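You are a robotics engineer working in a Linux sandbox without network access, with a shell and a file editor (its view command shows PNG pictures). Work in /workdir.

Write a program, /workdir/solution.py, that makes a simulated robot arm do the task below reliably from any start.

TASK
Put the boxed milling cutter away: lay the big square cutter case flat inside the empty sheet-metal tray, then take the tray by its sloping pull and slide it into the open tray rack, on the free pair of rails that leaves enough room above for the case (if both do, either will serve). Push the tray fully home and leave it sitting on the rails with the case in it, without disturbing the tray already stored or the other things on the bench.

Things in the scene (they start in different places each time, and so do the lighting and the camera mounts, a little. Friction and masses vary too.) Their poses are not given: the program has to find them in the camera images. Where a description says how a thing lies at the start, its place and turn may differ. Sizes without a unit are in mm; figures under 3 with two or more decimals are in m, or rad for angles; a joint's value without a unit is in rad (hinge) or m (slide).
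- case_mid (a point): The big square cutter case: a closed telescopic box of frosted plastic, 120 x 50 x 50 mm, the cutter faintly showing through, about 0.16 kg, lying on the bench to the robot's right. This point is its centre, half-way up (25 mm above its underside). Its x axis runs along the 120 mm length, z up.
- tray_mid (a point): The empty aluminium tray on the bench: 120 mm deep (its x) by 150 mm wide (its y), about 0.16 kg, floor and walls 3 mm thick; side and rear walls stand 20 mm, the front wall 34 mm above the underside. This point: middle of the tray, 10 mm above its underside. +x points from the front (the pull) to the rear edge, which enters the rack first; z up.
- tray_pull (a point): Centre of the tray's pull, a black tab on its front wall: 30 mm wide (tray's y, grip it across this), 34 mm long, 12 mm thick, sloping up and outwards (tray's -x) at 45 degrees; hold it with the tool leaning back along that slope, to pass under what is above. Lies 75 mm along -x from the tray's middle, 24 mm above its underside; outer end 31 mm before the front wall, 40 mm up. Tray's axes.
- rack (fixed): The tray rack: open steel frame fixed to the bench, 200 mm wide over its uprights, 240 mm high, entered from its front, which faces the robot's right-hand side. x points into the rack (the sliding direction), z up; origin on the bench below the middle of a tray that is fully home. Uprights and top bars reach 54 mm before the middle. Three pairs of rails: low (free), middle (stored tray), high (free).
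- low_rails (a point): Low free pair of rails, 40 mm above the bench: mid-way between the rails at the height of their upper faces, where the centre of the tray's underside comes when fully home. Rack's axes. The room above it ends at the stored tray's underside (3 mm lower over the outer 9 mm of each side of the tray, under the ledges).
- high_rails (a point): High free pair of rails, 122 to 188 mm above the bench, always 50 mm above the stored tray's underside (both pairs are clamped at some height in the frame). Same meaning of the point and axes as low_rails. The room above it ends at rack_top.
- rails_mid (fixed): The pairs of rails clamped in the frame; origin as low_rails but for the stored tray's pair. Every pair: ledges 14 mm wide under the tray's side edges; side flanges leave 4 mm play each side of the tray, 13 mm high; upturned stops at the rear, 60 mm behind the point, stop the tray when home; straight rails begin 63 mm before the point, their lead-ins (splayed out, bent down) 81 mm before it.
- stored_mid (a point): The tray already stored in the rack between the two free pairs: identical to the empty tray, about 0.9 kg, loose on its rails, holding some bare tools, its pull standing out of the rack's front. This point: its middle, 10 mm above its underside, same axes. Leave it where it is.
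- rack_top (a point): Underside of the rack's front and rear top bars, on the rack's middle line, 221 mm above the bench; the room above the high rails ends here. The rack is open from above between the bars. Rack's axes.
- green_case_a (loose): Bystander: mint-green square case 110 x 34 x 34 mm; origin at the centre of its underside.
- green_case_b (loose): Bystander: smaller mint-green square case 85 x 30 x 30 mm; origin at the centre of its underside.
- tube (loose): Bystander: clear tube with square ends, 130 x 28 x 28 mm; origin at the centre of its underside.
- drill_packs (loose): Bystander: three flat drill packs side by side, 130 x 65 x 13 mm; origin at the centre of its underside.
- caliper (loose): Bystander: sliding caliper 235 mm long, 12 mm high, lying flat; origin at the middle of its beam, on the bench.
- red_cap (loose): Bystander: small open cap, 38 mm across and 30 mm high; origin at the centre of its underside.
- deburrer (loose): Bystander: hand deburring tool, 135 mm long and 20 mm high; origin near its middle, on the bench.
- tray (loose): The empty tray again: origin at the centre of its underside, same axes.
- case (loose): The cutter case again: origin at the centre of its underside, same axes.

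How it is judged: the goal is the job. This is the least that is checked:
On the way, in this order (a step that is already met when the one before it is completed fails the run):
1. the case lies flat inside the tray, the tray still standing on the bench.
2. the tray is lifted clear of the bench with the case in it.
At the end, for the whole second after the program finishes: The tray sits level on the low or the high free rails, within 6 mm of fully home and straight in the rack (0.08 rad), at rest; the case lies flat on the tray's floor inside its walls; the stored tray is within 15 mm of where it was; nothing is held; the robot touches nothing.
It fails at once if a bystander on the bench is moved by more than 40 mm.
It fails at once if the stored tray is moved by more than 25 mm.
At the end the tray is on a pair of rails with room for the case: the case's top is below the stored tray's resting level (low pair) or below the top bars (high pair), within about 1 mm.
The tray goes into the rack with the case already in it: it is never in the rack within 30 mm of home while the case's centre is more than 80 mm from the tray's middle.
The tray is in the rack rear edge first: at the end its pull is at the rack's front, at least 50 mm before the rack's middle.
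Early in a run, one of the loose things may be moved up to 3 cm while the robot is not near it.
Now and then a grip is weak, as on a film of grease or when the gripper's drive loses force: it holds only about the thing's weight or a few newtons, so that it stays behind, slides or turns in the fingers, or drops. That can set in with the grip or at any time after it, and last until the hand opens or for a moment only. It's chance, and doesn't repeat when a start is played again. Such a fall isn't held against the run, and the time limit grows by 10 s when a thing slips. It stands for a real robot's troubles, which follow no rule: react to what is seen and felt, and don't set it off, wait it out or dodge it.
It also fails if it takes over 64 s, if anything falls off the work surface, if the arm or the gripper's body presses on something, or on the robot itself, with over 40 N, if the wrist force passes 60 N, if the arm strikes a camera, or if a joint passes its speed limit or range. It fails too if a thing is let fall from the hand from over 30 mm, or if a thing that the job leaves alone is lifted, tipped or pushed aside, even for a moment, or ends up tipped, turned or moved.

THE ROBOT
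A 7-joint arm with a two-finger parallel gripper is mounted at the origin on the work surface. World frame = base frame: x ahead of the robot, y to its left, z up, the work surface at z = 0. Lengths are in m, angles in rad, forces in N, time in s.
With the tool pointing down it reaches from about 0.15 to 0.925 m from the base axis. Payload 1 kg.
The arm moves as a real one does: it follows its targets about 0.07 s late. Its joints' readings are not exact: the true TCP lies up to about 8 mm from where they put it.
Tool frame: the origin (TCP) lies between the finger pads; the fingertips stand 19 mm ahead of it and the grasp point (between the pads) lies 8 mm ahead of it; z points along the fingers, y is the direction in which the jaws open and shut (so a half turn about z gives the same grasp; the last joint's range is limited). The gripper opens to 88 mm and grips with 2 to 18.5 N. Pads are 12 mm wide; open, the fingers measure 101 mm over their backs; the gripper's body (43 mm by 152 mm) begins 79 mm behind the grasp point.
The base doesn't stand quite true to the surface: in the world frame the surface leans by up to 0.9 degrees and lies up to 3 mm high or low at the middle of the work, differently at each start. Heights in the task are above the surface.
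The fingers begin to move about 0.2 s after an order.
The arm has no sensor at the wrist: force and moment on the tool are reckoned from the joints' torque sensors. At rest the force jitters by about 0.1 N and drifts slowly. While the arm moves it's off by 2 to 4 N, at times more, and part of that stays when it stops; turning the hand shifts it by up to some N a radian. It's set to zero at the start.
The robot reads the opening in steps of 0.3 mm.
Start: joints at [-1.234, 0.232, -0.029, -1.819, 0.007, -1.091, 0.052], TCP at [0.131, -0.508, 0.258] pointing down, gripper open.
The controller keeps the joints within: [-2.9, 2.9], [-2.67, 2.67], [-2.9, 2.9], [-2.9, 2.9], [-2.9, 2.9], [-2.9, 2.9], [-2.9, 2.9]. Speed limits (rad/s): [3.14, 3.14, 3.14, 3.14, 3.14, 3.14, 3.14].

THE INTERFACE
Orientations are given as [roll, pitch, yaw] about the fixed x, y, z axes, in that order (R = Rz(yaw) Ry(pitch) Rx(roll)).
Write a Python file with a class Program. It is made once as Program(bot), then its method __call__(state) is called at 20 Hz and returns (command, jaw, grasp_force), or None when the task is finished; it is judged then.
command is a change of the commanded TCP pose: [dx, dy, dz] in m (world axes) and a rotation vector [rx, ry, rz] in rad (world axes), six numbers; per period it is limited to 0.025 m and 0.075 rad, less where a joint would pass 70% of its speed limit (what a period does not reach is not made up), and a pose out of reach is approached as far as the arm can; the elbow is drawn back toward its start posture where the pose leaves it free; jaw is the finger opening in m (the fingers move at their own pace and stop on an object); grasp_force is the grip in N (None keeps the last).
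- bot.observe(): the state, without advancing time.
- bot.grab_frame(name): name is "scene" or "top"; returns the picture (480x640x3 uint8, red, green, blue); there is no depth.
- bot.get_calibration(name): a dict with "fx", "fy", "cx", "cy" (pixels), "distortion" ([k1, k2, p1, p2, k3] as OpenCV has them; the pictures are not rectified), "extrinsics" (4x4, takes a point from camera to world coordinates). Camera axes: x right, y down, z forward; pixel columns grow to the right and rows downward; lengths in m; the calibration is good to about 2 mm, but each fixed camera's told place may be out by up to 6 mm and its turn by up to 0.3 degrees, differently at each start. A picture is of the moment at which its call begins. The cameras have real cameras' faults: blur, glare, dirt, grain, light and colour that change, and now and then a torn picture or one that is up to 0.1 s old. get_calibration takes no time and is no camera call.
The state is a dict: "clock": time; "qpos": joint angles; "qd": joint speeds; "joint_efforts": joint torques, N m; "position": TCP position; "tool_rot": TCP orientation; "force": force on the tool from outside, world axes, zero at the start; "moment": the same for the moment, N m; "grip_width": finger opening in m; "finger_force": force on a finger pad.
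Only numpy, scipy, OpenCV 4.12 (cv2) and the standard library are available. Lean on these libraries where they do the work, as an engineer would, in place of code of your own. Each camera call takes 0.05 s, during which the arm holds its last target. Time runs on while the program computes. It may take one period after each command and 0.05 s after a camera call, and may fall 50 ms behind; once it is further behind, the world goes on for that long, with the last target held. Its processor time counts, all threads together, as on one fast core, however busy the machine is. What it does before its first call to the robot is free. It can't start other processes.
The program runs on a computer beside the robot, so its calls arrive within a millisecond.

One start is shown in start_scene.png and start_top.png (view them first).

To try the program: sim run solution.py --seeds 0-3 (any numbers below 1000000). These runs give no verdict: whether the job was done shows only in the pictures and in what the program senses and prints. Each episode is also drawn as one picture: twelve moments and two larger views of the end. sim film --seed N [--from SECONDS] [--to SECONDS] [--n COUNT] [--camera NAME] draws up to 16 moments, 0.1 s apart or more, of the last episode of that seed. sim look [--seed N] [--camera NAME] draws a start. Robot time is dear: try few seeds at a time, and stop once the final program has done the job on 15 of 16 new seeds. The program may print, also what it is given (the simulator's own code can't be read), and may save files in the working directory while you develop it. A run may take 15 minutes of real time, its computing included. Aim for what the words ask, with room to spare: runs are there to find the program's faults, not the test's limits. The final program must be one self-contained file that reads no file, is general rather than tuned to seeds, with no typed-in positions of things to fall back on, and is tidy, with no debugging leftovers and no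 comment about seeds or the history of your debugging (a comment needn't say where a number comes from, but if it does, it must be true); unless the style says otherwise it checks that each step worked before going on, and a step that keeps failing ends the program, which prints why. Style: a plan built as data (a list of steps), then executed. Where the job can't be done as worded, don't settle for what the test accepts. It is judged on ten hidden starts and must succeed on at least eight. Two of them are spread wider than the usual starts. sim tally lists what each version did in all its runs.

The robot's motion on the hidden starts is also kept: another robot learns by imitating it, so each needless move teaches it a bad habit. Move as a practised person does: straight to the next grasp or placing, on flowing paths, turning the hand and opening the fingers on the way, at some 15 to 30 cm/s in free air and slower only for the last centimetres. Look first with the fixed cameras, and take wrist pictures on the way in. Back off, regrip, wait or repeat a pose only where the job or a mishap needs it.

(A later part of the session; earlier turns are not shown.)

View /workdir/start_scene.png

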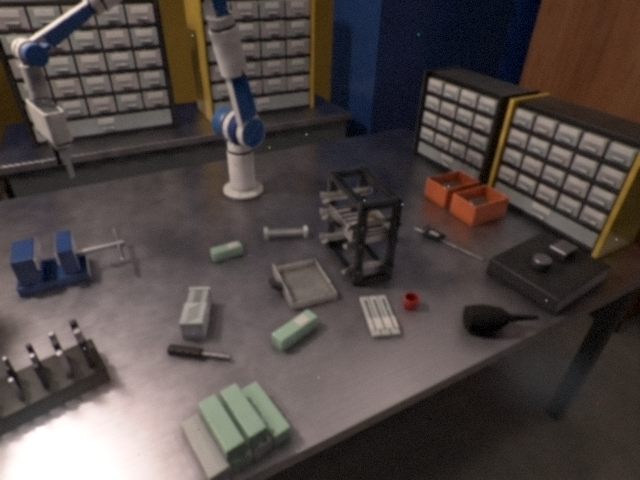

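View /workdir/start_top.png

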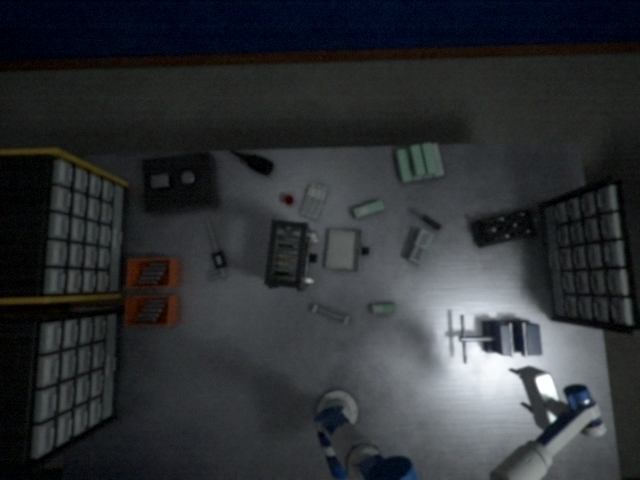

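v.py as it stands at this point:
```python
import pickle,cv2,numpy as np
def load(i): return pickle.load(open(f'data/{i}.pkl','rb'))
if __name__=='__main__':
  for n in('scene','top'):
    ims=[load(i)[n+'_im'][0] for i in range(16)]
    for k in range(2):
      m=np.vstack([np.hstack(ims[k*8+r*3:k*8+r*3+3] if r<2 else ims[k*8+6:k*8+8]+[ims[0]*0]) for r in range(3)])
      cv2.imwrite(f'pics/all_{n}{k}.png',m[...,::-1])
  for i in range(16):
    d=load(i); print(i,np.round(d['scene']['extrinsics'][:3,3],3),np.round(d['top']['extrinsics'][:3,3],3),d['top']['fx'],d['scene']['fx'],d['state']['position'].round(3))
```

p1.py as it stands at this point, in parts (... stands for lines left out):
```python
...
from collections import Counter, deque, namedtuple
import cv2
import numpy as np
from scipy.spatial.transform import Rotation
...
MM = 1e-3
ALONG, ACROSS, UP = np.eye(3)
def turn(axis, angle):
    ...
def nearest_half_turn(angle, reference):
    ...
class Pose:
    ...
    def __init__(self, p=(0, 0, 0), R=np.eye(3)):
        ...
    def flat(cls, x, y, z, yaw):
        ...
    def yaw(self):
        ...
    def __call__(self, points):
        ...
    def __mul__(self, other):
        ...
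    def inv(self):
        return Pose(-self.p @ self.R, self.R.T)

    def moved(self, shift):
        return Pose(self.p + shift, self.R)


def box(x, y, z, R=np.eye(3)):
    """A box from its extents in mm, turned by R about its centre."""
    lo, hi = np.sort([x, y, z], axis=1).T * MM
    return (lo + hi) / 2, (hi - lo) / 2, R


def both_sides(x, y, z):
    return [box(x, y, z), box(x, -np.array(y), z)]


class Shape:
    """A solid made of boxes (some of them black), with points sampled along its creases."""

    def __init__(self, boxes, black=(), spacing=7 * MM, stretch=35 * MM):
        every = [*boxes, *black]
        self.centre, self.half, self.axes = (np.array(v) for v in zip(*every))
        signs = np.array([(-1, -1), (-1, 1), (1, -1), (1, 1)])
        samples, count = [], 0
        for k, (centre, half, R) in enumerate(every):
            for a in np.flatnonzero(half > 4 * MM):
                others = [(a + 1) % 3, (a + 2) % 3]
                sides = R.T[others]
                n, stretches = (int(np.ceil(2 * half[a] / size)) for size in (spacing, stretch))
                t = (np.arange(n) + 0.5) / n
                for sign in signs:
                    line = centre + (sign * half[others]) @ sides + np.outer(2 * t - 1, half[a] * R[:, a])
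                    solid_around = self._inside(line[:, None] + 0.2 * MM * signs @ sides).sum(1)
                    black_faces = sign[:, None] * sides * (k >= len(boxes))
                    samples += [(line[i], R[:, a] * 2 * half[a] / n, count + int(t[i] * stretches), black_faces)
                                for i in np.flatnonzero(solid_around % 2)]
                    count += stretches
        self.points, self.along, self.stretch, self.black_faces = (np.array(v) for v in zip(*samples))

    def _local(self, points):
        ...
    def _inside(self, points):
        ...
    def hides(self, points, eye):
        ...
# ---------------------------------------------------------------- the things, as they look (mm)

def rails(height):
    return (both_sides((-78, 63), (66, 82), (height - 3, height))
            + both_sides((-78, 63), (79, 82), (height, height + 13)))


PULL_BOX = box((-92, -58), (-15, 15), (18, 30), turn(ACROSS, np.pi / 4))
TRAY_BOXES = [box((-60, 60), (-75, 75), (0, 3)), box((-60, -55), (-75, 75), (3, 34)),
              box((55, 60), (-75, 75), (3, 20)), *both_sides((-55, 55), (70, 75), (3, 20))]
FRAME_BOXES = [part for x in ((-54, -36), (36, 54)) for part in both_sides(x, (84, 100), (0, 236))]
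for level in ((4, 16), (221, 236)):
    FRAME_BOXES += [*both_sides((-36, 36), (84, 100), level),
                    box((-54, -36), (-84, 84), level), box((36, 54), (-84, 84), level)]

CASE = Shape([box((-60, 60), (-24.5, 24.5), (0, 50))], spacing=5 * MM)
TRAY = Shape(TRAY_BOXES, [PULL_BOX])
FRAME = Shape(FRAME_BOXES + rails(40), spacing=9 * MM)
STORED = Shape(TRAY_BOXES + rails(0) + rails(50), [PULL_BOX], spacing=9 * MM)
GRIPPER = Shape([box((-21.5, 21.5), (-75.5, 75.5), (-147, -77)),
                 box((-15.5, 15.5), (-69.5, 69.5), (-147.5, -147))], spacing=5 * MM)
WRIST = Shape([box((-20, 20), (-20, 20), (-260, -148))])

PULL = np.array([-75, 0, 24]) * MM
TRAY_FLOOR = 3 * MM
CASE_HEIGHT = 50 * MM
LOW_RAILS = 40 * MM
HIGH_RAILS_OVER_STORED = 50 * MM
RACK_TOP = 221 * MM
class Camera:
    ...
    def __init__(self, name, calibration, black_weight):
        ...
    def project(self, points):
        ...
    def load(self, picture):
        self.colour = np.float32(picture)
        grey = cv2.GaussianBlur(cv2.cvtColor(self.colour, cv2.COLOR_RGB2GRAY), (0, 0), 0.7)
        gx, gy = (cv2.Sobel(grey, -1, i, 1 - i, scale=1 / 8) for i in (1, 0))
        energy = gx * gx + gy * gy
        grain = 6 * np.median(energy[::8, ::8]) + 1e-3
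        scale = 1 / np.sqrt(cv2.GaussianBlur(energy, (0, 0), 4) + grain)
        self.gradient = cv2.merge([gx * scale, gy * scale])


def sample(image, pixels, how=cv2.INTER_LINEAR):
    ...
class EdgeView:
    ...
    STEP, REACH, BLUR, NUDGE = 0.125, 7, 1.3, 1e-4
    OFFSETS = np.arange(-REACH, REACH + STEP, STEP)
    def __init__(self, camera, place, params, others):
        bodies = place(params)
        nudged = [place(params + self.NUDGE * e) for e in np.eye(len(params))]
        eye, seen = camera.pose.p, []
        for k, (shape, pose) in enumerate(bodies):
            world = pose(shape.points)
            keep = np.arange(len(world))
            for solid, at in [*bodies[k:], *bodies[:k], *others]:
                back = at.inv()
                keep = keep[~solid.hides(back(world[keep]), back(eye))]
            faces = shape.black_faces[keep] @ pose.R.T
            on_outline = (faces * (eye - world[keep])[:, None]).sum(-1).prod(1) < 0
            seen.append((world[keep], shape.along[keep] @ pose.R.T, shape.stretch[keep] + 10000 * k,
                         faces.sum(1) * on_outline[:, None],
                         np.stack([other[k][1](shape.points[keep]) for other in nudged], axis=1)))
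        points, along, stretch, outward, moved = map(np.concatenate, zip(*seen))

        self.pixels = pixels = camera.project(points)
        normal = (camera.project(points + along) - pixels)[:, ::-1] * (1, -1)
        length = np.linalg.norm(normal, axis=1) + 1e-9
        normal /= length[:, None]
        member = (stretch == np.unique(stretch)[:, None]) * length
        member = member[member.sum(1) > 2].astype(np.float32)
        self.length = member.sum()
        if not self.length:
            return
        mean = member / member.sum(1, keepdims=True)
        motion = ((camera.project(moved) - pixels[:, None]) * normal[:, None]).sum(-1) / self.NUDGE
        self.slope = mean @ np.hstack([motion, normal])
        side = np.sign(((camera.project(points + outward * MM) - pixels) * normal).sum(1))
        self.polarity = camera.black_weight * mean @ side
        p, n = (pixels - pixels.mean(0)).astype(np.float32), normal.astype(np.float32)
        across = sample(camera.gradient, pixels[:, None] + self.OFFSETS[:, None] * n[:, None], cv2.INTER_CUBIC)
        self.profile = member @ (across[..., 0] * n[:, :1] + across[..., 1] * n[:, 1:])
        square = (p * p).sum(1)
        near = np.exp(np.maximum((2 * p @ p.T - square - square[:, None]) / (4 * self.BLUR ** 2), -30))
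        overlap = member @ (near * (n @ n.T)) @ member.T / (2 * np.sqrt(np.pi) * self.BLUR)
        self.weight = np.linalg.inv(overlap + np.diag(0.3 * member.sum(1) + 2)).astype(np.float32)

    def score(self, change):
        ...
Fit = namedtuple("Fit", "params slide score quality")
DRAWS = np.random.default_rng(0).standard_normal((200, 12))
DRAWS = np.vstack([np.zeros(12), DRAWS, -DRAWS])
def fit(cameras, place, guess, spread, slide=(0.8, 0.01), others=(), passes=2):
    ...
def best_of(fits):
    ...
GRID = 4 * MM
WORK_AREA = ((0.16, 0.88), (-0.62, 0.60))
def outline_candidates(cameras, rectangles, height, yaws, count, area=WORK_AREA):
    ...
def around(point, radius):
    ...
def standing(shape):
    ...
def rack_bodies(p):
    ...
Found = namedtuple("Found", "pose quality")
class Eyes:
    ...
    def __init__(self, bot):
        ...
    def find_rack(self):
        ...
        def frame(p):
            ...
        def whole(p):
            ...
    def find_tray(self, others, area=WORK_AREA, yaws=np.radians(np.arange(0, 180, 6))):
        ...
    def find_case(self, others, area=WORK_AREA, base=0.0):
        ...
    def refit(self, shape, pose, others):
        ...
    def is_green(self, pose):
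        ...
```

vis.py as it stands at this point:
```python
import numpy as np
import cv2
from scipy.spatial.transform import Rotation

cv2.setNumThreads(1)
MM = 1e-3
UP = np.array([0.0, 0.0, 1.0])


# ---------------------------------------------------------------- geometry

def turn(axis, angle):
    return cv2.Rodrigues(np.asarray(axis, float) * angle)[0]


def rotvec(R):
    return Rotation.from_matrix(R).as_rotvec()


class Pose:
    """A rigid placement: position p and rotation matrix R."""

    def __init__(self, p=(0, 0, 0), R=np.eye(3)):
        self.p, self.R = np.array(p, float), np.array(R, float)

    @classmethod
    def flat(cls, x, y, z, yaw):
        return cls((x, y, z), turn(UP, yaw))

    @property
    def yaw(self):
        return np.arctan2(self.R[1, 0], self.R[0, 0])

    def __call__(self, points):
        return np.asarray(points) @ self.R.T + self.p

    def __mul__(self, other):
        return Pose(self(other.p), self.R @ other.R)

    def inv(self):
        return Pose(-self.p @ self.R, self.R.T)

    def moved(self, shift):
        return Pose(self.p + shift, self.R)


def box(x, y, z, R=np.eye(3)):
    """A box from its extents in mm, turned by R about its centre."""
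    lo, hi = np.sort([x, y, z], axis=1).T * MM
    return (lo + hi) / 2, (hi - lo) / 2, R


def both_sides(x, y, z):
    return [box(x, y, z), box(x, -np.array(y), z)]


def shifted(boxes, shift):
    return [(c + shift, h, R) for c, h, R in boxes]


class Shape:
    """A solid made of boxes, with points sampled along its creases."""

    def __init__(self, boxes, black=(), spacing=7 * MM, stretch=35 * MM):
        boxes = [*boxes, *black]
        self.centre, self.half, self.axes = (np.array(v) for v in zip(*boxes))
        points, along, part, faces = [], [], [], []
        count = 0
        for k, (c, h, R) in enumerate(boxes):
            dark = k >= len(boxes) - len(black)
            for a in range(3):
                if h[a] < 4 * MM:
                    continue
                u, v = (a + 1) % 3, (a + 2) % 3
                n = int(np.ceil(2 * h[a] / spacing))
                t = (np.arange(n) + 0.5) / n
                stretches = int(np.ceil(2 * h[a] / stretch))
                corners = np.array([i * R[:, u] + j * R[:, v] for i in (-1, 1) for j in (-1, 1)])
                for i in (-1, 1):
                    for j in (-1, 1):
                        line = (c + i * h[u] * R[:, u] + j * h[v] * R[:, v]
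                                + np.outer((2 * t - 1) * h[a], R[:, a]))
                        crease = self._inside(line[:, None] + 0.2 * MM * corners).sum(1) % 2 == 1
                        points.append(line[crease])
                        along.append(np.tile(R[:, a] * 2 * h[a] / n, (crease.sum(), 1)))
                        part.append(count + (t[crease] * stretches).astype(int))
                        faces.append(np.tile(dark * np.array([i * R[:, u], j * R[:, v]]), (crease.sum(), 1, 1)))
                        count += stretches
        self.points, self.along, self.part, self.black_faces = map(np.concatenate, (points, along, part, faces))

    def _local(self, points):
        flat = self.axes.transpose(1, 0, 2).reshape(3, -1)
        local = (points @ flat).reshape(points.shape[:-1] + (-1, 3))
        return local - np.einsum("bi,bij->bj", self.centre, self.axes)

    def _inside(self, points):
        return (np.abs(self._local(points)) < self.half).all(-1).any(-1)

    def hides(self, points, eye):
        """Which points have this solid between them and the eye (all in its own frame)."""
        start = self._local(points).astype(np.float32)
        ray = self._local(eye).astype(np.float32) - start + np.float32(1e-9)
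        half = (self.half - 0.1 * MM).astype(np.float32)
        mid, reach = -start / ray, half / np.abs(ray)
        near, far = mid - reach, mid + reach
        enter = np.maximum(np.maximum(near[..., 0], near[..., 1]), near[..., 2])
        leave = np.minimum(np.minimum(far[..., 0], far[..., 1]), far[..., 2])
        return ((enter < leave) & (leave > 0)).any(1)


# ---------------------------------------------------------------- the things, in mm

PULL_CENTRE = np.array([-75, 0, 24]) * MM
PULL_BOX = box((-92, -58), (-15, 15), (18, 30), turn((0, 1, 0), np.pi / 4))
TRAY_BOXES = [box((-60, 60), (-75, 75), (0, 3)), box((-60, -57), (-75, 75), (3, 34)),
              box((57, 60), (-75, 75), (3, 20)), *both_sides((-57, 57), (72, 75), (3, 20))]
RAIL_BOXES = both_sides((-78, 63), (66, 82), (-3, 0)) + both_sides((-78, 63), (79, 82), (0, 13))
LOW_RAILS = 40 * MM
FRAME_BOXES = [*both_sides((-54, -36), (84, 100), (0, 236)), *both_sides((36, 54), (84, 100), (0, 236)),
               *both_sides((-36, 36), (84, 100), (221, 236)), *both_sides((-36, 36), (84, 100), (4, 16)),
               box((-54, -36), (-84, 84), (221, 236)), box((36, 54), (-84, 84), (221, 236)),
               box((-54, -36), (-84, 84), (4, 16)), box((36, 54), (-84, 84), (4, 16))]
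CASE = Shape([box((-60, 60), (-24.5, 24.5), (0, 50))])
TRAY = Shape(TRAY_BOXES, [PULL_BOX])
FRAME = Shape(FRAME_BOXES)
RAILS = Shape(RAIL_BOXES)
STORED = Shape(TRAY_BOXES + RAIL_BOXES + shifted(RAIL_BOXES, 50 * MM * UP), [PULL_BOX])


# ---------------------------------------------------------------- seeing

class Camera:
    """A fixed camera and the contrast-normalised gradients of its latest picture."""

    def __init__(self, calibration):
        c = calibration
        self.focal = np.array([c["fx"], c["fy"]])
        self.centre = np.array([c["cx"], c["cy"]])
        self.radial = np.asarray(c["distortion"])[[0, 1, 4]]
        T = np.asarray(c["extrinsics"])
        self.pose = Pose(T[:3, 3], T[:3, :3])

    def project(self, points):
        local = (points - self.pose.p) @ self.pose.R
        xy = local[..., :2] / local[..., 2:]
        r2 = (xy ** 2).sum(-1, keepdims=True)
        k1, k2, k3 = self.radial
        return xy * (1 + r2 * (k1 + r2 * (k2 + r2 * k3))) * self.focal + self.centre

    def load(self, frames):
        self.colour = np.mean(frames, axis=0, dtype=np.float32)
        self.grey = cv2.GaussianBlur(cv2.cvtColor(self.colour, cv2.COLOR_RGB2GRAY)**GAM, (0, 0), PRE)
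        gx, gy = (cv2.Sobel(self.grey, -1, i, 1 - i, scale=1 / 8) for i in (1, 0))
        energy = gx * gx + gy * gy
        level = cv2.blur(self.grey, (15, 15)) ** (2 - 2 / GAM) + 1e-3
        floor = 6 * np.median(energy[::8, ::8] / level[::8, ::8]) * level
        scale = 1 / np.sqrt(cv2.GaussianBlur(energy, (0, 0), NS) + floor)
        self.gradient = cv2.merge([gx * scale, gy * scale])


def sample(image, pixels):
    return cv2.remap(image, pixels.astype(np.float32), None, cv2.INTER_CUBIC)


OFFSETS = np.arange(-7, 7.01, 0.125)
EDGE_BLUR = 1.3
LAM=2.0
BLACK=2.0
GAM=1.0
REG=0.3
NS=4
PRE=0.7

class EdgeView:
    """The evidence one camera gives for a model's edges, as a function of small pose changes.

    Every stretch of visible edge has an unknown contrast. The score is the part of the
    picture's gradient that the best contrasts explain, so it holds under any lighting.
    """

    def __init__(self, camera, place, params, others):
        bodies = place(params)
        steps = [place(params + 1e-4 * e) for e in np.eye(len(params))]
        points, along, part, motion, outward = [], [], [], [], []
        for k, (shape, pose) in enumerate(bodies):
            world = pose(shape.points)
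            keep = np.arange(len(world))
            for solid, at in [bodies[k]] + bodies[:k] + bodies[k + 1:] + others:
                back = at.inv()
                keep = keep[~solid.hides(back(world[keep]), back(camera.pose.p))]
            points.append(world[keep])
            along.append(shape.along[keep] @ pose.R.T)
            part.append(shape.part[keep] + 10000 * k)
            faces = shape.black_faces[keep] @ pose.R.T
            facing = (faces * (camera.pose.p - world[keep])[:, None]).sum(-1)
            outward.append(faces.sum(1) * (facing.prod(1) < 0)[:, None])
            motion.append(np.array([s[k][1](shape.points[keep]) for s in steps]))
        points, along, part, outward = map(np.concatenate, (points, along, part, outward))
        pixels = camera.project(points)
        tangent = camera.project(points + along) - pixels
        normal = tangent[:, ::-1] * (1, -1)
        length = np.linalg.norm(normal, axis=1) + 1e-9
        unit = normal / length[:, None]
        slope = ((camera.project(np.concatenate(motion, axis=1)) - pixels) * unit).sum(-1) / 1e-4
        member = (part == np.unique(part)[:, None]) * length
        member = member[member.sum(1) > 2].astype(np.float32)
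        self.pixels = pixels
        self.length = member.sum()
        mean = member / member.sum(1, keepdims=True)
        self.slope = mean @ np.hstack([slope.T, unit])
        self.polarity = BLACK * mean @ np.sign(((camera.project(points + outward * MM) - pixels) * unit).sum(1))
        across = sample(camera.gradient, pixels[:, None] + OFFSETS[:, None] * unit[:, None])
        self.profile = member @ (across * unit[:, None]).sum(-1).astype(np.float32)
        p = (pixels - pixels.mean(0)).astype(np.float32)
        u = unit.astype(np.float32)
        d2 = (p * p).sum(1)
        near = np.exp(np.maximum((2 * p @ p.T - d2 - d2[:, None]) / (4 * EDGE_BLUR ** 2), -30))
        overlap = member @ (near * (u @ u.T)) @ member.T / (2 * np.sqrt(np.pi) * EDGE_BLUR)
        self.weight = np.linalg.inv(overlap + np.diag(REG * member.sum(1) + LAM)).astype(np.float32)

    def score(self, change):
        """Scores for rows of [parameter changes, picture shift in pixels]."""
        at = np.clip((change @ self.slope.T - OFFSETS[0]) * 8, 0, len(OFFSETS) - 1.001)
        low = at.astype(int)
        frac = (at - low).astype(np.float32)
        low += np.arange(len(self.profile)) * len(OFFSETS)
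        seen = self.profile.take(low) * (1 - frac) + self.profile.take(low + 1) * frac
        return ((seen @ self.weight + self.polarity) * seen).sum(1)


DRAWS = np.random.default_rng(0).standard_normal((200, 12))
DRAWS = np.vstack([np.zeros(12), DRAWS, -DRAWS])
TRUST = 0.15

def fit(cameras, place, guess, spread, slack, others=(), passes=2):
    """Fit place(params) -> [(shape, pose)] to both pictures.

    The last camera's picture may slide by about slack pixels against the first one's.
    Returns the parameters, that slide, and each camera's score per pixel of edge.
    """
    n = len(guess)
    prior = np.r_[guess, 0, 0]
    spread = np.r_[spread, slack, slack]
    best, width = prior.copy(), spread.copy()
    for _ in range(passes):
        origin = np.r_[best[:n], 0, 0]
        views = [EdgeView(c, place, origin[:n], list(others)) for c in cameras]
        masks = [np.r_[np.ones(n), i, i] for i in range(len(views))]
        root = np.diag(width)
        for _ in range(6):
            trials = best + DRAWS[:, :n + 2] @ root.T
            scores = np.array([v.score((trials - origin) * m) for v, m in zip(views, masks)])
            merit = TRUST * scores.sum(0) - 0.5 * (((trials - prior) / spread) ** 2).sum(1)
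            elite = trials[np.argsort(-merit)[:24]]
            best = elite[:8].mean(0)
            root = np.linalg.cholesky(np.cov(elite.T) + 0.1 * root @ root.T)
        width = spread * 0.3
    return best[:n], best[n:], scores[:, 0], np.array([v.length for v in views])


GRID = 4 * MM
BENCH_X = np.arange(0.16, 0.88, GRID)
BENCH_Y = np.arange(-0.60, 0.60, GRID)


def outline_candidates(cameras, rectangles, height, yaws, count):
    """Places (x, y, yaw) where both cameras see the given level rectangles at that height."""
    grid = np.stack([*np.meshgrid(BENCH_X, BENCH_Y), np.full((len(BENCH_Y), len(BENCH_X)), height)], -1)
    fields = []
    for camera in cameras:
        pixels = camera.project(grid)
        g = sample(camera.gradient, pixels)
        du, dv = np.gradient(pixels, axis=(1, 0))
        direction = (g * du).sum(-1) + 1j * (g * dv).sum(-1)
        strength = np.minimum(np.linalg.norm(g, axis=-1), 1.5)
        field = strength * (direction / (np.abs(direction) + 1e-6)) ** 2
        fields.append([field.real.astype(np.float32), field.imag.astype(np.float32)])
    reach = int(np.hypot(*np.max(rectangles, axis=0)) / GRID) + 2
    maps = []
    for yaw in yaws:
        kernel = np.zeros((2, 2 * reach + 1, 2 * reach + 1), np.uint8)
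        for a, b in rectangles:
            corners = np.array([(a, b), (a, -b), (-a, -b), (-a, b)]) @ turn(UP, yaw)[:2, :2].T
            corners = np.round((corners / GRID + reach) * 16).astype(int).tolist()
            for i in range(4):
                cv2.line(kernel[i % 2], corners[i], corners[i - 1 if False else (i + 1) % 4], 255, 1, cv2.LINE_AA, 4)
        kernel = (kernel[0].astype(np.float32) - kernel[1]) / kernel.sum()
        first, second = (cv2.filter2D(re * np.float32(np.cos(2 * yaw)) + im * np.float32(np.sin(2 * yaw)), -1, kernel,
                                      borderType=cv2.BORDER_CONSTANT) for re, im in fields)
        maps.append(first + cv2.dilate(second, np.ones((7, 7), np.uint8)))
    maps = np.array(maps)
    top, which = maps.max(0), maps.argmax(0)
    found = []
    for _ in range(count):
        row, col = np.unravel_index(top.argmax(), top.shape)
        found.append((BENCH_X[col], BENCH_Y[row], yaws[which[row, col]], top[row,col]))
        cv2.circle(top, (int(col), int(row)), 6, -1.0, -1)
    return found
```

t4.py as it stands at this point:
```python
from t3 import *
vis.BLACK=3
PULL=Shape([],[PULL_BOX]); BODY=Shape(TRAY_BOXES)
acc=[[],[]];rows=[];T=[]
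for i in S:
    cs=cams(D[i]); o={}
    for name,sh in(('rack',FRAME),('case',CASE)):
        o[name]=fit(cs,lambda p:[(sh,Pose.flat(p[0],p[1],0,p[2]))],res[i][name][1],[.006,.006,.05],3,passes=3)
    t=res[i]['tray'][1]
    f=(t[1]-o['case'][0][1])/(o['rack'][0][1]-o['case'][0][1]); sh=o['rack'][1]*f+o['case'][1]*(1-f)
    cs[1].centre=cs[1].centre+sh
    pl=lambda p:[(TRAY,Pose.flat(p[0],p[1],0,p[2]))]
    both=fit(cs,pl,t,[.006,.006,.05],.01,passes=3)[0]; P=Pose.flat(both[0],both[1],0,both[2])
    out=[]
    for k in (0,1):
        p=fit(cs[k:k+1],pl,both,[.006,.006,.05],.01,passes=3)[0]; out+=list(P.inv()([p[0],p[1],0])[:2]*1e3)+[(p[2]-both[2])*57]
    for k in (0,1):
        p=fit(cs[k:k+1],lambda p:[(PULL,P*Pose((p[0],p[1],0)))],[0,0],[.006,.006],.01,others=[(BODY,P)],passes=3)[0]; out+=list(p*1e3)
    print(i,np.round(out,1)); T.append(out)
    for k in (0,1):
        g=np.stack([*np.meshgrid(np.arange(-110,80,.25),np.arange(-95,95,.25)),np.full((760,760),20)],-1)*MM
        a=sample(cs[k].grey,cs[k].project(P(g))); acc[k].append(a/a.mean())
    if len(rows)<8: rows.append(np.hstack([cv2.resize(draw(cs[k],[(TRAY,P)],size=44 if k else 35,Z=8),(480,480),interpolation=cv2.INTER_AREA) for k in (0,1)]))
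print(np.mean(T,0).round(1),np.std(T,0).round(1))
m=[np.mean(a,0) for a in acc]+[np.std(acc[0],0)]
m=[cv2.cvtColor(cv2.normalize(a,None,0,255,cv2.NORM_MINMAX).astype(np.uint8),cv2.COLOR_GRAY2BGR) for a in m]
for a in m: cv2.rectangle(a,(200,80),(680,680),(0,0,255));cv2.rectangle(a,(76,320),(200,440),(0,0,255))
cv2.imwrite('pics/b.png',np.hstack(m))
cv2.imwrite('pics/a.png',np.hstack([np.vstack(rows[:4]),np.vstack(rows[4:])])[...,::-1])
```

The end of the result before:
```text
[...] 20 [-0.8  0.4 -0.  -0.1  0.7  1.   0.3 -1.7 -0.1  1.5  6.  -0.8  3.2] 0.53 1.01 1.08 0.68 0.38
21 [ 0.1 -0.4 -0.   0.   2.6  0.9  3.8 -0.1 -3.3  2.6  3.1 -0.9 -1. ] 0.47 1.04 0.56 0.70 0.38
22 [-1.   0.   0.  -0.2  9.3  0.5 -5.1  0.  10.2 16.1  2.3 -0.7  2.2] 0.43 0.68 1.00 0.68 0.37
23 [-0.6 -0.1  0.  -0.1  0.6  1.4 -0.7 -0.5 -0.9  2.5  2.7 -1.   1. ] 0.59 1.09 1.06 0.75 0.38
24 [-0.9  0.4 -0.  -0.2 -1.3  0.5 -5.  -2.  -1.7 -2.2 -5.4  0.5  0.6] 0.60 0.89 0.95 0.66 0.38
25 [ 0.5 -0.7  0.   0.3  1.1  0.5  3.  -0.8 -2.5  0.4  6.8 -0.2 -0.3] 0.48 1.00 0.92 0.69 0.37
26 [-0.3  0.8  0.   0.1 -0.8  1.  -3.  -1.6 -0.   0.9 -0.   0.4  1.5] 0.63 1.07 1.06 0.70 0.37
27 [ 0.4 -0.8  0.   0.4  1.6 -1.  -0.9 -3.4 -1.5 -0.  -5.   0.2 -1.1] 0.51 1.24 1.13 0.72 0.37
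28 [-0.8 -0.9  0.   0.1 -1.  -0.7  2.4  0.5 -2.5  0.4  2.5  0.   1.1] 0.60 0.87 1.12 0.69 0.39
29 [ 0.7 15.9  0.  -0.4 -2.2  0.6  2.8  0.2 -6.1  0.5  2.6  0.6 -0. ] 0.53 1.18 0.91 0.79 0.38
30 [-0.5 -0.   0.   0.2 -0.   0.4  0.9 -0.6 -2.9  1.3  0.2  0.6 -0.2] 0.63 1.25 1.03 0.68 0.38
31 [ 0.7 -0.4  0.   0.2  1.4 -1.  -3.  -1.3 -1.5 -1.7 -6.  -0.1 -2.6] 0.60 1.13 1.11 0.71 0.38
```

```bash
cd /workdir; export OMP_NUM_THREADS=1 OPENBLAS_NUM_THREADS=1
cat > dbg.py <<'E'
from p1 import *
def draw(c,bodies,others=[],size=50,Z=4,out=None,m=None):
    v=EdgeView(c,lambda p:bodies,np.zeros(1),others); px=v.pixels
    if m is None: m=np.round((px.min(0)+px.max(0))/2).astype(int)
    a=cv2.getRectSubPix(c.colour,(2*size+1,2*size+1),(float(m[0]),float(m[1])))
    a=((a/np.percentile(a,99)).clip(0,1)**0.7*255).astype(np.uint8)
    a=cv2.resize(a,None,fx=Z,fy=Z,interpolation=cv2.INTER_CUBIC)
    for p in px: cv2.circle(a,tuple(np.round(((p-m+size+.5)*Z-.5)).astype(int).tolist()),1,(255,0,0),-1)
    return a if out is None else cv2.resize(a,(out,out),interpolation=cv2.INTER_AREA)
class B:
    def __init__(s,d): s.get_calibration=d.get
E
cat > t16.py <<'E'
from dbg import *
from v import load
import pickle
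ref=pickle.load(open('ref2.pkl','rb'));ims=[];im2=[]
for i in(0,10,29,5,11,27,2):
    d=load(i); e=Eyes(B(d))
    for c in e.cameras: c.load(np.median(d[c.name+'_im'][:3],0))
    r,h=e.find_rack(); o=rack_bodies((*r.pose.p,r.pose.yaw,h)); T=e.find_tray(o)
    if i in(0,10,29): ims.append(np.vstack([draw(c,o,size=s,Z=6,out=600) for c,s in zip(e.cameras,(45,65))]))
    if i in(0,11,27,2): im2.append(np.vstack([draw(c,[(TRAY,T.pose)],size=s,Z=8,out=450) for c,s in zip(e.cameras,(32,42))]))
    if i==5:
        for x,y,yaw in outline_candidates(e.cameras, [(0.06, 0.024)], .05,np.radians(np.arange(-90, 90, 6)), 8)+[tuple(ref[5]['case'][0])]:
            f=fit(e.cameras, standing(CASE), (x, y, 0, yaw), (0.007, 0.007, 0.004, 0.06),passes=1); print(f,e.is_green(Pose.flat(*f.params)))
cv2.imwrite('pics/a.png',np.vstack([np.hstack(ims),np.hstack(im2)])[...,::-1])
E
python3 t16.py
```

View /workdir/pics/a.png

```text
Fit(params=array([ 0.37425634, -0.29804077, -0.00098378,  0.01084887]), slide=array([ 0.33361572, -0.00041887]), score=np.float64(179.9545675465363), quality=np.float64(0.5453517708324379)) False
Fit(params=array([ 0.75665899, -0.21307244, -0.00660815,  1.23289742]), slide=array([0.29384947, 0.00071785]), score=np.float64(265.92414469652954), quality=np.float64(0.6851091885821047)) True
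Fit(params=array([ 0.44836244,  0.15069384, -0.00579187, -0.20505001]), slide=array([ 6.0559200e-01, -6.6491919e-06]), score=np.float64(116.8357285669926), quality=np.float64(0.3905276667798132)) False
Fit(params=array([ 0.76163809, -0.19882139, -0.0068987 ,  1.23865227]), slide=array([-0.11748458, -0.00040707]), score=np.float64(263.5682707553849), quality=np.float64(0.6824452312946738)) True
Fit(params=array([ 0.73796386, -0.20634183,  0.00632902,  1.25557314]), slide=array([ 9.04836712e-02, -7.22982303e-05]), score=np.float64(197.53213947133665), quality=np.float64(0.5148560464390791)) True
Fit(params=array([ 0.81059032, -0.20122496, -0.005984  ,  1.24148844]), slide=array([0.01887373, 0.00024962]), score=np.float64(201.97946211109655), quality=np.float64(0.4952587800108153)) False
Fit(params=array([ 0.29040053, -0.47131172,  0.00276736,  0.08220156]), slide=array([-0.20228755, -0.00063861]), score=np.float64(160.22031189223566), quality=np.float64(0.4595798154331496)) False
Fit(params=array([ 0.67371554,  0.02182545, -0.0033728 , -0.10327981]), slide=array([-0.45302395,  0.00045846]), score=np.float64(203.00661371014672), quality=np.float64(0.5621802324600194)) False
Fit(params=array([ 0.37447256, -0.29957692, -0.00077757,  0.05606969]), slide=array([0.14448878, 0.00047077]), score=np.float64(180.36717684665194), quality=np.float64(0.5459421688990849)) False
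```

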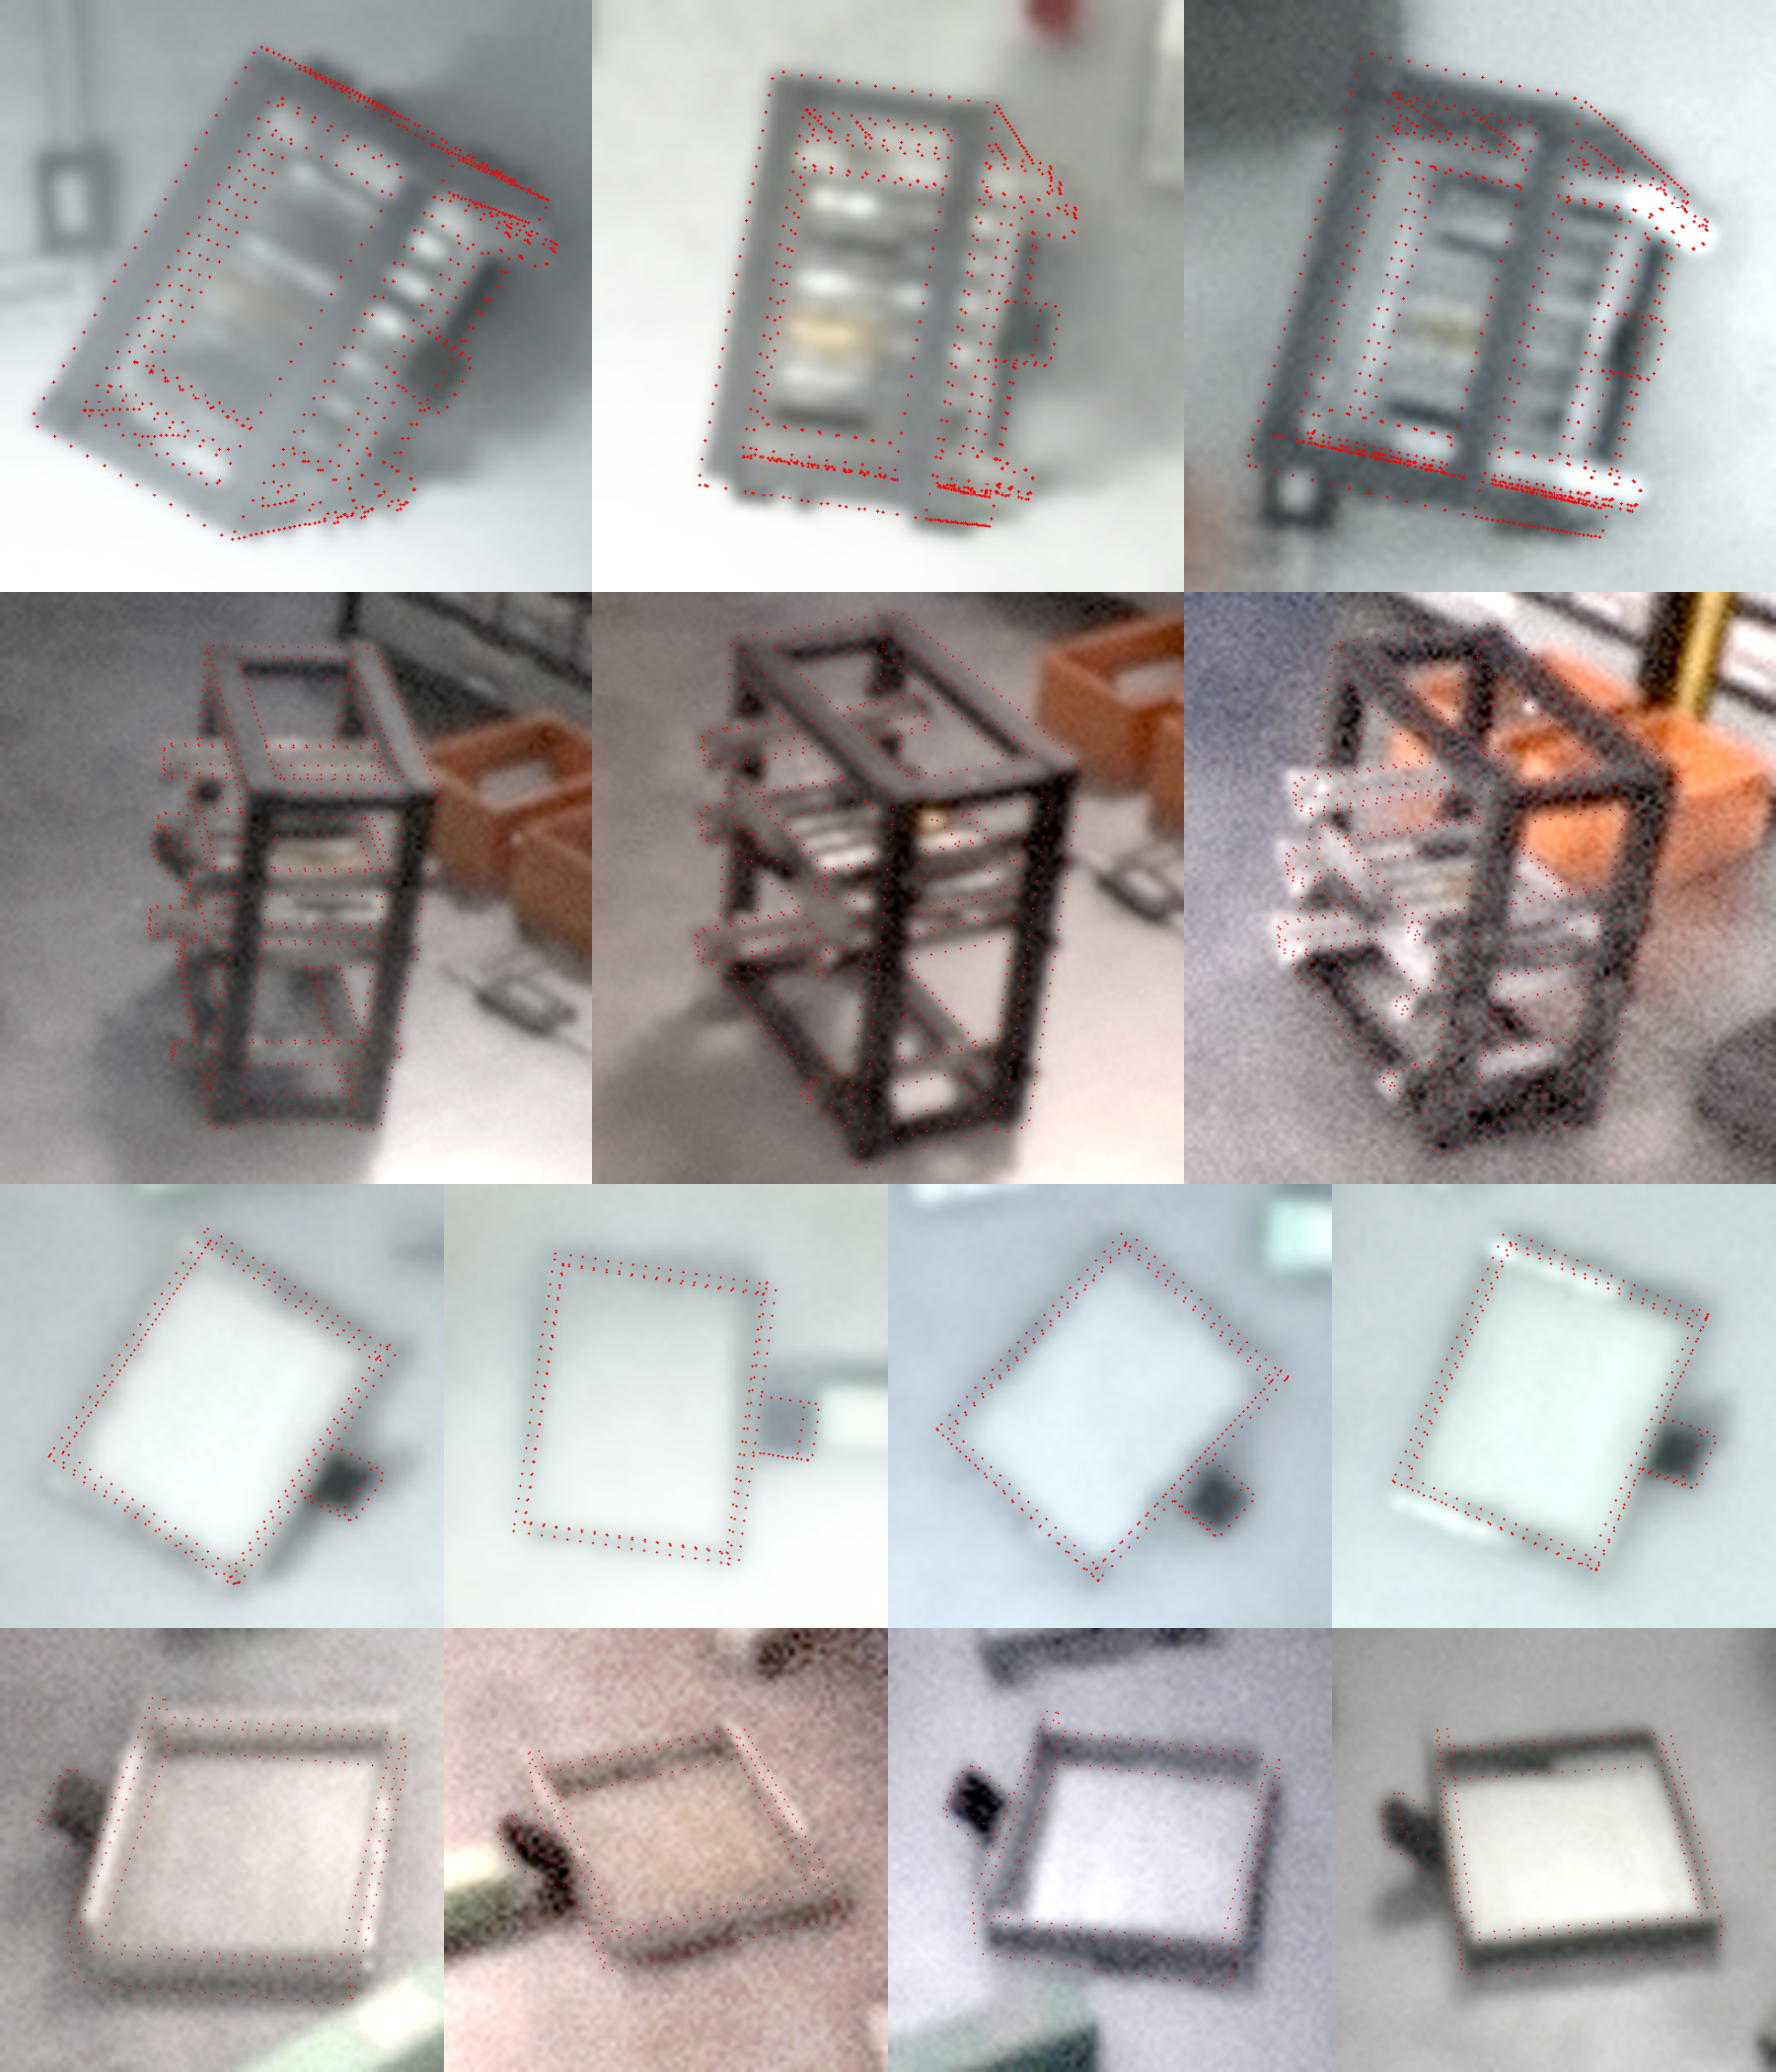

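```bash
cd /workdir; export OMP_NUM_THREADS=1 OPENBLAS_NUM_THREADS=1
python3 - <<'E'
s=open('p1.py').read()
def R(a,b):
    global s
    assert a in s,a
    s=s.replace(a,b)
R('''def box(x, y, z, R=np.eye(3)):
    """A box from its extents in mm, turned by R about its centre."""''','''def box(x, y, z, R=np.eye(3), dark=0.0):
    """A box from its extents in mm, turned by R about its centre.

    dark says how surely it looks darker than what is around it (negative: lighter).
    """''')
R("(hi - lo) / 2, R\n","(hi - lo) / 2, R, dark\n")
R("(some of them black), with",", with".lstrip(", ").join([", ",""]) )
R("made of boxes , with","made of boxes, with")
R("boxes, black=(), spacing","boxes, spacing")
R("        every = [*boxes, *black]\n        self.centre, self.half, self.axes = (np.array(v) for v in zip(*every))","        self.centre, self.half, self.axes, _ = (np.array(v) for v in zip(*boxes))")
R("for k, (centre, half, R) in enumerate(every):","for centre, half, R, dark in boxes:")
R("black_faces = sign[:, None] * sides * (k >= len(boxes))","faces = sign[:, None] * sides")
R("stretches), black_faces)","stretches), faces, dark)")
R("self.black_faces = (","self.faces, self.dark = (")
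R("turn(ACROSS, np.pi / 4))\nTRAY_BOXES = [","turn(ACROSS, np.pi / 4), dark=1.0)\nTRAY_BOXES = [PULL_BOX, ")
R("TRAY_BOXES, [PULL_BOX])","TRAY_BOXES)"); R("rails(50), [PULL_BOX],","rails(50),")
R("shape.black_faces[keep]","shape.faces[keep]")
R("faces.sum(1) * on_outline[:, None],","faces.sum(1), shape.dark[keep] * on_outline,")
R("stretch, outward, moved =","stretch, outward, dark, moved =")
R("mean @ side","mean @ (side * dark)")
R("cv2.COLOR_RGB2GRAY), (0, 0), 0.7)","cv2.COLOR_RGB2GRAY) ** GAM, (0, 0), 0.7)")
R("grain = 6 * np.median(energy[::8, ::8]) + 1e-3","level = cv2.blur(grey, (15, 15)) ** (2 - 2 / GAM) + 1e-3\n        grain = 6 * np.median(energy[::8, ::8] / level[::8, ::8]) * level")
R("MM = 1e-3\n","MM = 1e-3\nGAM=1\n")
open('p1.py','w').write(s)
E
cat > t17.py <<'E'
from dbg import *
import p1,pickle,sys
from v import load
from multiprocessing import Pool
np.set_printoptions(linewidth=250,suppress=True,precision=1)
ref=pickle.load(open('ref2.pkl','rb')); S=[i for i in range(32) if i!=22]; D={i:load(i) for i in S}
M={i:[np.median(D[i][n+'_im'][:3],0) for n in('top','scene')] for i in S}
def ev(k):
    g=dict(o=0,t=5,h=20,ins=0,br=0,bt=14,bs=4,gam=1,st=35); g.update(k); globals().update(g); p1.GAM=gam; hf=h+14; fl=3
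    tr=Shape([box((-60-o, 60+o), (-75-o, 75+o), (0, fl)), box((-60-o, -60-o+t), (-75-o, 75+o), (fl, hf)),
              box((60+o-t, 60+o), (-75-o, 75+o), (fl, h)), *both_sides((-60-o+t, 60+o-t), (75+o-t, 75+o), (fl, h)),PULL_BOX]+([box((-60+ins,60-ins),(-75+ins,75-ins),(3,3.5),dark=-br)] if ins else []),stretch=st*MM)
    T=[]
    for i in S:
        e=Eyes(B(D[i])); cs=e.cameras; cs[0].black_weight=bt; cs[1].black_weight=bs
        for c,m in zip(cs,M[i]): c.load(m)
        t_,s=ref[i]['tray']; cs[1].centre=cs[1].centre+s; P=Pose.flat(t_[0],t_[1],0,t_[2])
        f=fit(cs,standing(tr),[t_[0]+.002,t_[1]-.002,.002,t_[2]],[.006,.006,.005,.05],passes=3); F=P.inv()*Pose.flat(*f.params)
        T.append([*(F(PULL)-PULL)*1e3,F.p[1]*1e3,F.yaw*57])
    return np.mean(T,0),np.std(T,0),np.abs(T).max(0),k
if __name__=='__main__':
  A=eval(sys.argv[1])
  with Pool(4) as p:
    for r in p.imap(ev,A): print(*r)
E
python3 t17.py "[dict(gam=g,t=t,ins=i,br=b) for g in(1,2.2) for t in (3,5) for i,b in[(0,0),(9,0),(9,.1),(12,0),(12,.1),(12,.25),(15,.1)]]+[dict(gam=g,t=t,o=o,h=20+o) for g in(1,2.2) for t,o in[(7,0),(9,0),(7,1.5),(10,1.5),(4,1.5)]]"
```

```text
[-0.3 -0.2 -0.6 -2.  -1.4] [0.8 0.7 2.1 2.5 1.7] [1.7 2.1 4.3 9.1 6.8] {'gam': 1, 't': 3, 'ins': 0, 'br': 0}
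[-0.  -0.2 -0.6 -1.7 -1.1] [2.  1.1 2.3 1.9 1. ] [4.5 2.4 4.2 5.3 3.2] {'gam': 1, 't': 3, 'ins': 9, 'br': 0}
[ 0.  -0.  -0.9 -1.2 -0.9] [3.1 1.3 2.3 2.5 1.4] [6.3 3.  4.8 7.2 5.1] {'gam': 1, 't': 3, 'ins': 9, 'br': 0.1}
[ 0.2 -0.4  0.3 -1.9 -1.1] [1.6 1.1 2.3 2.1 1.1] [3.5 2.7 4.7 6.4 3.4] {'gam': 1, 't': 3, 'ins': 12, 'br': 0}
[ 0.5 -0.5  0.  -1.8 -1.1] [2.1 1.2 2.2 2.  0.9] [4.7 2.9 4.1 5.4 3.1] {'gam': 1, 't': 3, 'ins': 12, 'br': 0.1}
[ 0.8 -0.4  0.1 -1.4 -0.8] [3.  1.4 2.2 2.2 1. ] [5.7 3.1 4.  5.1 2.5] {'gam': 1, 't': 3, 'ins': 12, 'br': 0.25}
[ 0.7 -0.4  0.3 -1.8 -1.1] [1.6 1.3 2.5 2.8 1.4] [4.6 3.3 5.4 7.4 3.4] {'gam': 1, 't': 3, 'ins': 15, 'br': 0.1}
[-0.1 -0.1 -0.5 -1.6 -1.1] [1.  0.9 1.5 2.4 1.5] [2.9 2.2 3.4 7.  4.6] {'gam': 1, 't': 5, 'ins': 0, 'br': 0}
[ 0.1 -0.2 -0.6 -1.2 -0.8] [1.7 0.9 1.5 2.  1.2] [4.8 1.8 3.7 4.9 2.9] {'gam': 1, 't': 5, 'ins': 9, 'br': 0}
[-0.1 -0.  -0.8 -1.1 -0.9] [3.5 1.2 1.6 2.4 1.3] [7.6 2.1 3.7 5.8 4. ] {'gam': 1, 't': 5, 'ins': 9, 'br': 0.1}
[ 0.3 -0.3 -0.  -1.2 -0.7] [1.1 0.9 1.3 2.  1.2] [2.2 2.8 3.2 5.6 3.6] {'gam': 1, 't': 5, 'ins': 12, 'br': 0}
[ 0.6 -0.3  0.  -1.1 -0.6] [1.9 0.9 1.2 2.2 1.3] [4.9 2.3 2.9 5.6 3.2] {'gam': 1, 't': 5, 'ins': 12, 'br': 0.1}
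[ 1.  -0.2 -0.2 -1.  -0.6] [3.  1.1 1.5 2.4 1.3] [7.1 2.2 3.  5.8 3.3] {'gam': 1, 't': 5, 'ins': 12, 'br': 0.25}
[ 0.6 -0.3  0.1 -1.2 -0.7] [1.2 1.  1.2 2.7 1.5] [3.4 2.9 3.1 6.8 3.4] {'gam': 1, 't': 5, 'ins': 15, 'br': 0.1}
[-1.2 -0.4  0.2 -2.1 -1.3] [0.6 0.8 1.7 2.6 1.7] [2.7 2.5 4.  8.6 7. ] {'gam': 2.2, 't': 3, 'ins': 0, 'br': 0}
[-1.1 -0.3 -0.1 -1.6 -1. ] [1.6 0.9 2.  1.8 1.1] [4.8 2.1 3.8 5.2 3.3] {'gam': 2.2, 't': 3, 'ins': 9, 'br': 0}
[-1.3 -0.1 -0.5 -1.1 -0.7] [2.7 1.3 2.2 2.2 1.2] [7.  2.8 4.6 4.5 3.1] {'gam': 2.2, 't': 3, 'ins': 9, 'br': 0.1}
[-0.9 -0.6  0.7 -2.3 -1.3] [1.2 1.2 2.  2.  1. ] [4.4 4.  4.7 6.7 3.6] {'gam': 2.2, 't': 3, 'ins': 12, 'br': 0}
[-0.7 -0.5  0.5 -1.7 -0.9] [1.8 1.2 2.  2.2 1.2] [5.2 3.9 4.1 5.6 3.3] {'gam': 2.2, 't': 3, 'ins': 12, 'br': 0.1}
[-0.4 -0.1  0.4 -0.8 -0.5] [2.8 1.4 2.  2.5 1.1] [7.1 3.8 4.4 5.2 2.7] {'gam': 2.2, 't': 3, 'ins': 12, 'br': 0.25}
[-0.6 -0.6  0.7 -2.1 -1.2] [1.2 1.7 2.1 3.  1.4] [2.9 4.9 5.2 7.4 3.6] {'gam': 2.2, 't': 3, 'ins': 15, 'br': 0.1}
[-1.3 -0.3 -0.1 -1.3 -0.7] [1.3 0.8 1.7 1.6 1.2] [7.2 2.4 3.8 5.2 3.9] {'gam': 2.2, 't': 5, 'ins': 0, 'br': 0}
[-1.2 -0.2 -0.  -1.2 -0.8] [1.7 0.9 1.5 1.7 1.2] [6.1 2.3 4.  4.7 3.5] {'gam': 2.2, 't': 5, 'ins': 9, 'br': 0}
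[-1.2 -0.1 -0.6 -1.  -0.7] [3.1 1.3 1.6 2.2 1.2] [8.1 2.8 4.  5.9 3.2] {'gam': 2.2, 't': 5, 'ins': 9, 'br': 0.1}
[-0.8 -0.5  0.4 -1.3 -0.6] [0.8 1.  1.1 2.  1.2] [2.4 2.7 3.5 5.3 2.7] {'gam': 2.2, 't': 5, 'ins': 12, 'br': 0}
[-0.7 -0.4  0.2 -1.4 -0.8] [1.7 1.1 1.2 1.9 1.1] [5.7 2.8 2.9 5.2 3.1] {'gam': 2.2, 't': 5, 'ins': 12, 'br': 0.1}
[-0.3 -0.2 -0.1 -0.8 -0.5] [3.2 1.3 1.4 2.4 1.2] [8.7 3.3 3.  5.6 3.4] {'gam': 2.2, 't': 5, 'ins': 12, 'br': 0.25}
[-0.5 -0.4  0.4 -1.  -0.5] [1.  1.3 1.2 2.6 1.3] [2.4 3.9 2.9 6.9 2.7] {'gam': 2.2, 't': 5, 'ins': 15, 'br': 0.1}
[ 0.2 -0.1 -0.6 -1.3 -0.9] [1.3 0.8 1.5 2.  1.2] [2.9 1.5 4.  5.6 3.2] {'gam': 1, 't': 7, 'o': 0, 'h': 20}
[ 0.2 -0.2 -0.3 -1.5 -1. ] [1.7 0.9 1.3 1.8 1. ] [3.7 2.3 3.6 5.1 3. ] {'gam': 1, 't': 9, 'o': 0, 'h': 20}
[ 0.2 -0.1 -1.4 -1.1 -0.8] [1.3 1.1 1.6 2.4 1.3] [4.7 3.2 5.3 6.4 3.7] {'gam': 1, 't': 7, 'o': 1.5, 'h': 21.5}
[ 0.7 -0.2 -0.9 -1.2 -0.8] [1.6 0.9 1.5 2.1 1.2] [4.8 2.8 3.1 6.7 3.8] {'gam': 1, 't': 10, 'o': 1.5, 'h': 21.5}
[ 0.  -0.1 -1.4 -1.5 -1.1] [0.6 0.6 1.3 2.2 1.5] [1.3 1.3 3.2 7.3 4.7] {'gam': 1, 't': 4, 'o': 1.5, 'h': 21.5}
[-0.9 -0.3 -0.2 -1.2 -0.7] [1.1 0.8 1.5 1.8 1.2] [4.  2.  4.9 6.3 4. ] {'gam': 2.2, 't': 7, 'o': 0, 'h': 20}
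[-1.  -0.4  0.1 -1.6 -0.9] [1.3 0.9 1.3 1.8 1.1] [4.1 2.7 3.5 5.1 3.6] {'gam': 2.2, 't': 9, 'o': 0, 'h': 20}
[-0.9 -0.1 -1.5 -0.9 -0.6] [1.1 0.9 1.6 2.1 1.3] [4.8 2.7 4.8 6.2 4.2] {'gam': 2.2, 't': 7, 'o': 1.5, 'h': 21.5}
[-0.7 -0.4 -1.  -1.5 -0.8] [1.2 0.9 1.5 2.2 1.5] [4.  3.1 4.5 7.8 5.1] {'gam': 2.2, 't': 10, 'o': 1.5, 'h': 21.5}
[-1.  -0.3 -0.5 -2.2 -1.4] [0.6 0.7 1.3 2.5 1.7] [2.5 2.1 3.5 8.1 5.7] {'gam': 2.2, 't': 4, 'o': 1.5, 'h': 21.5}
```

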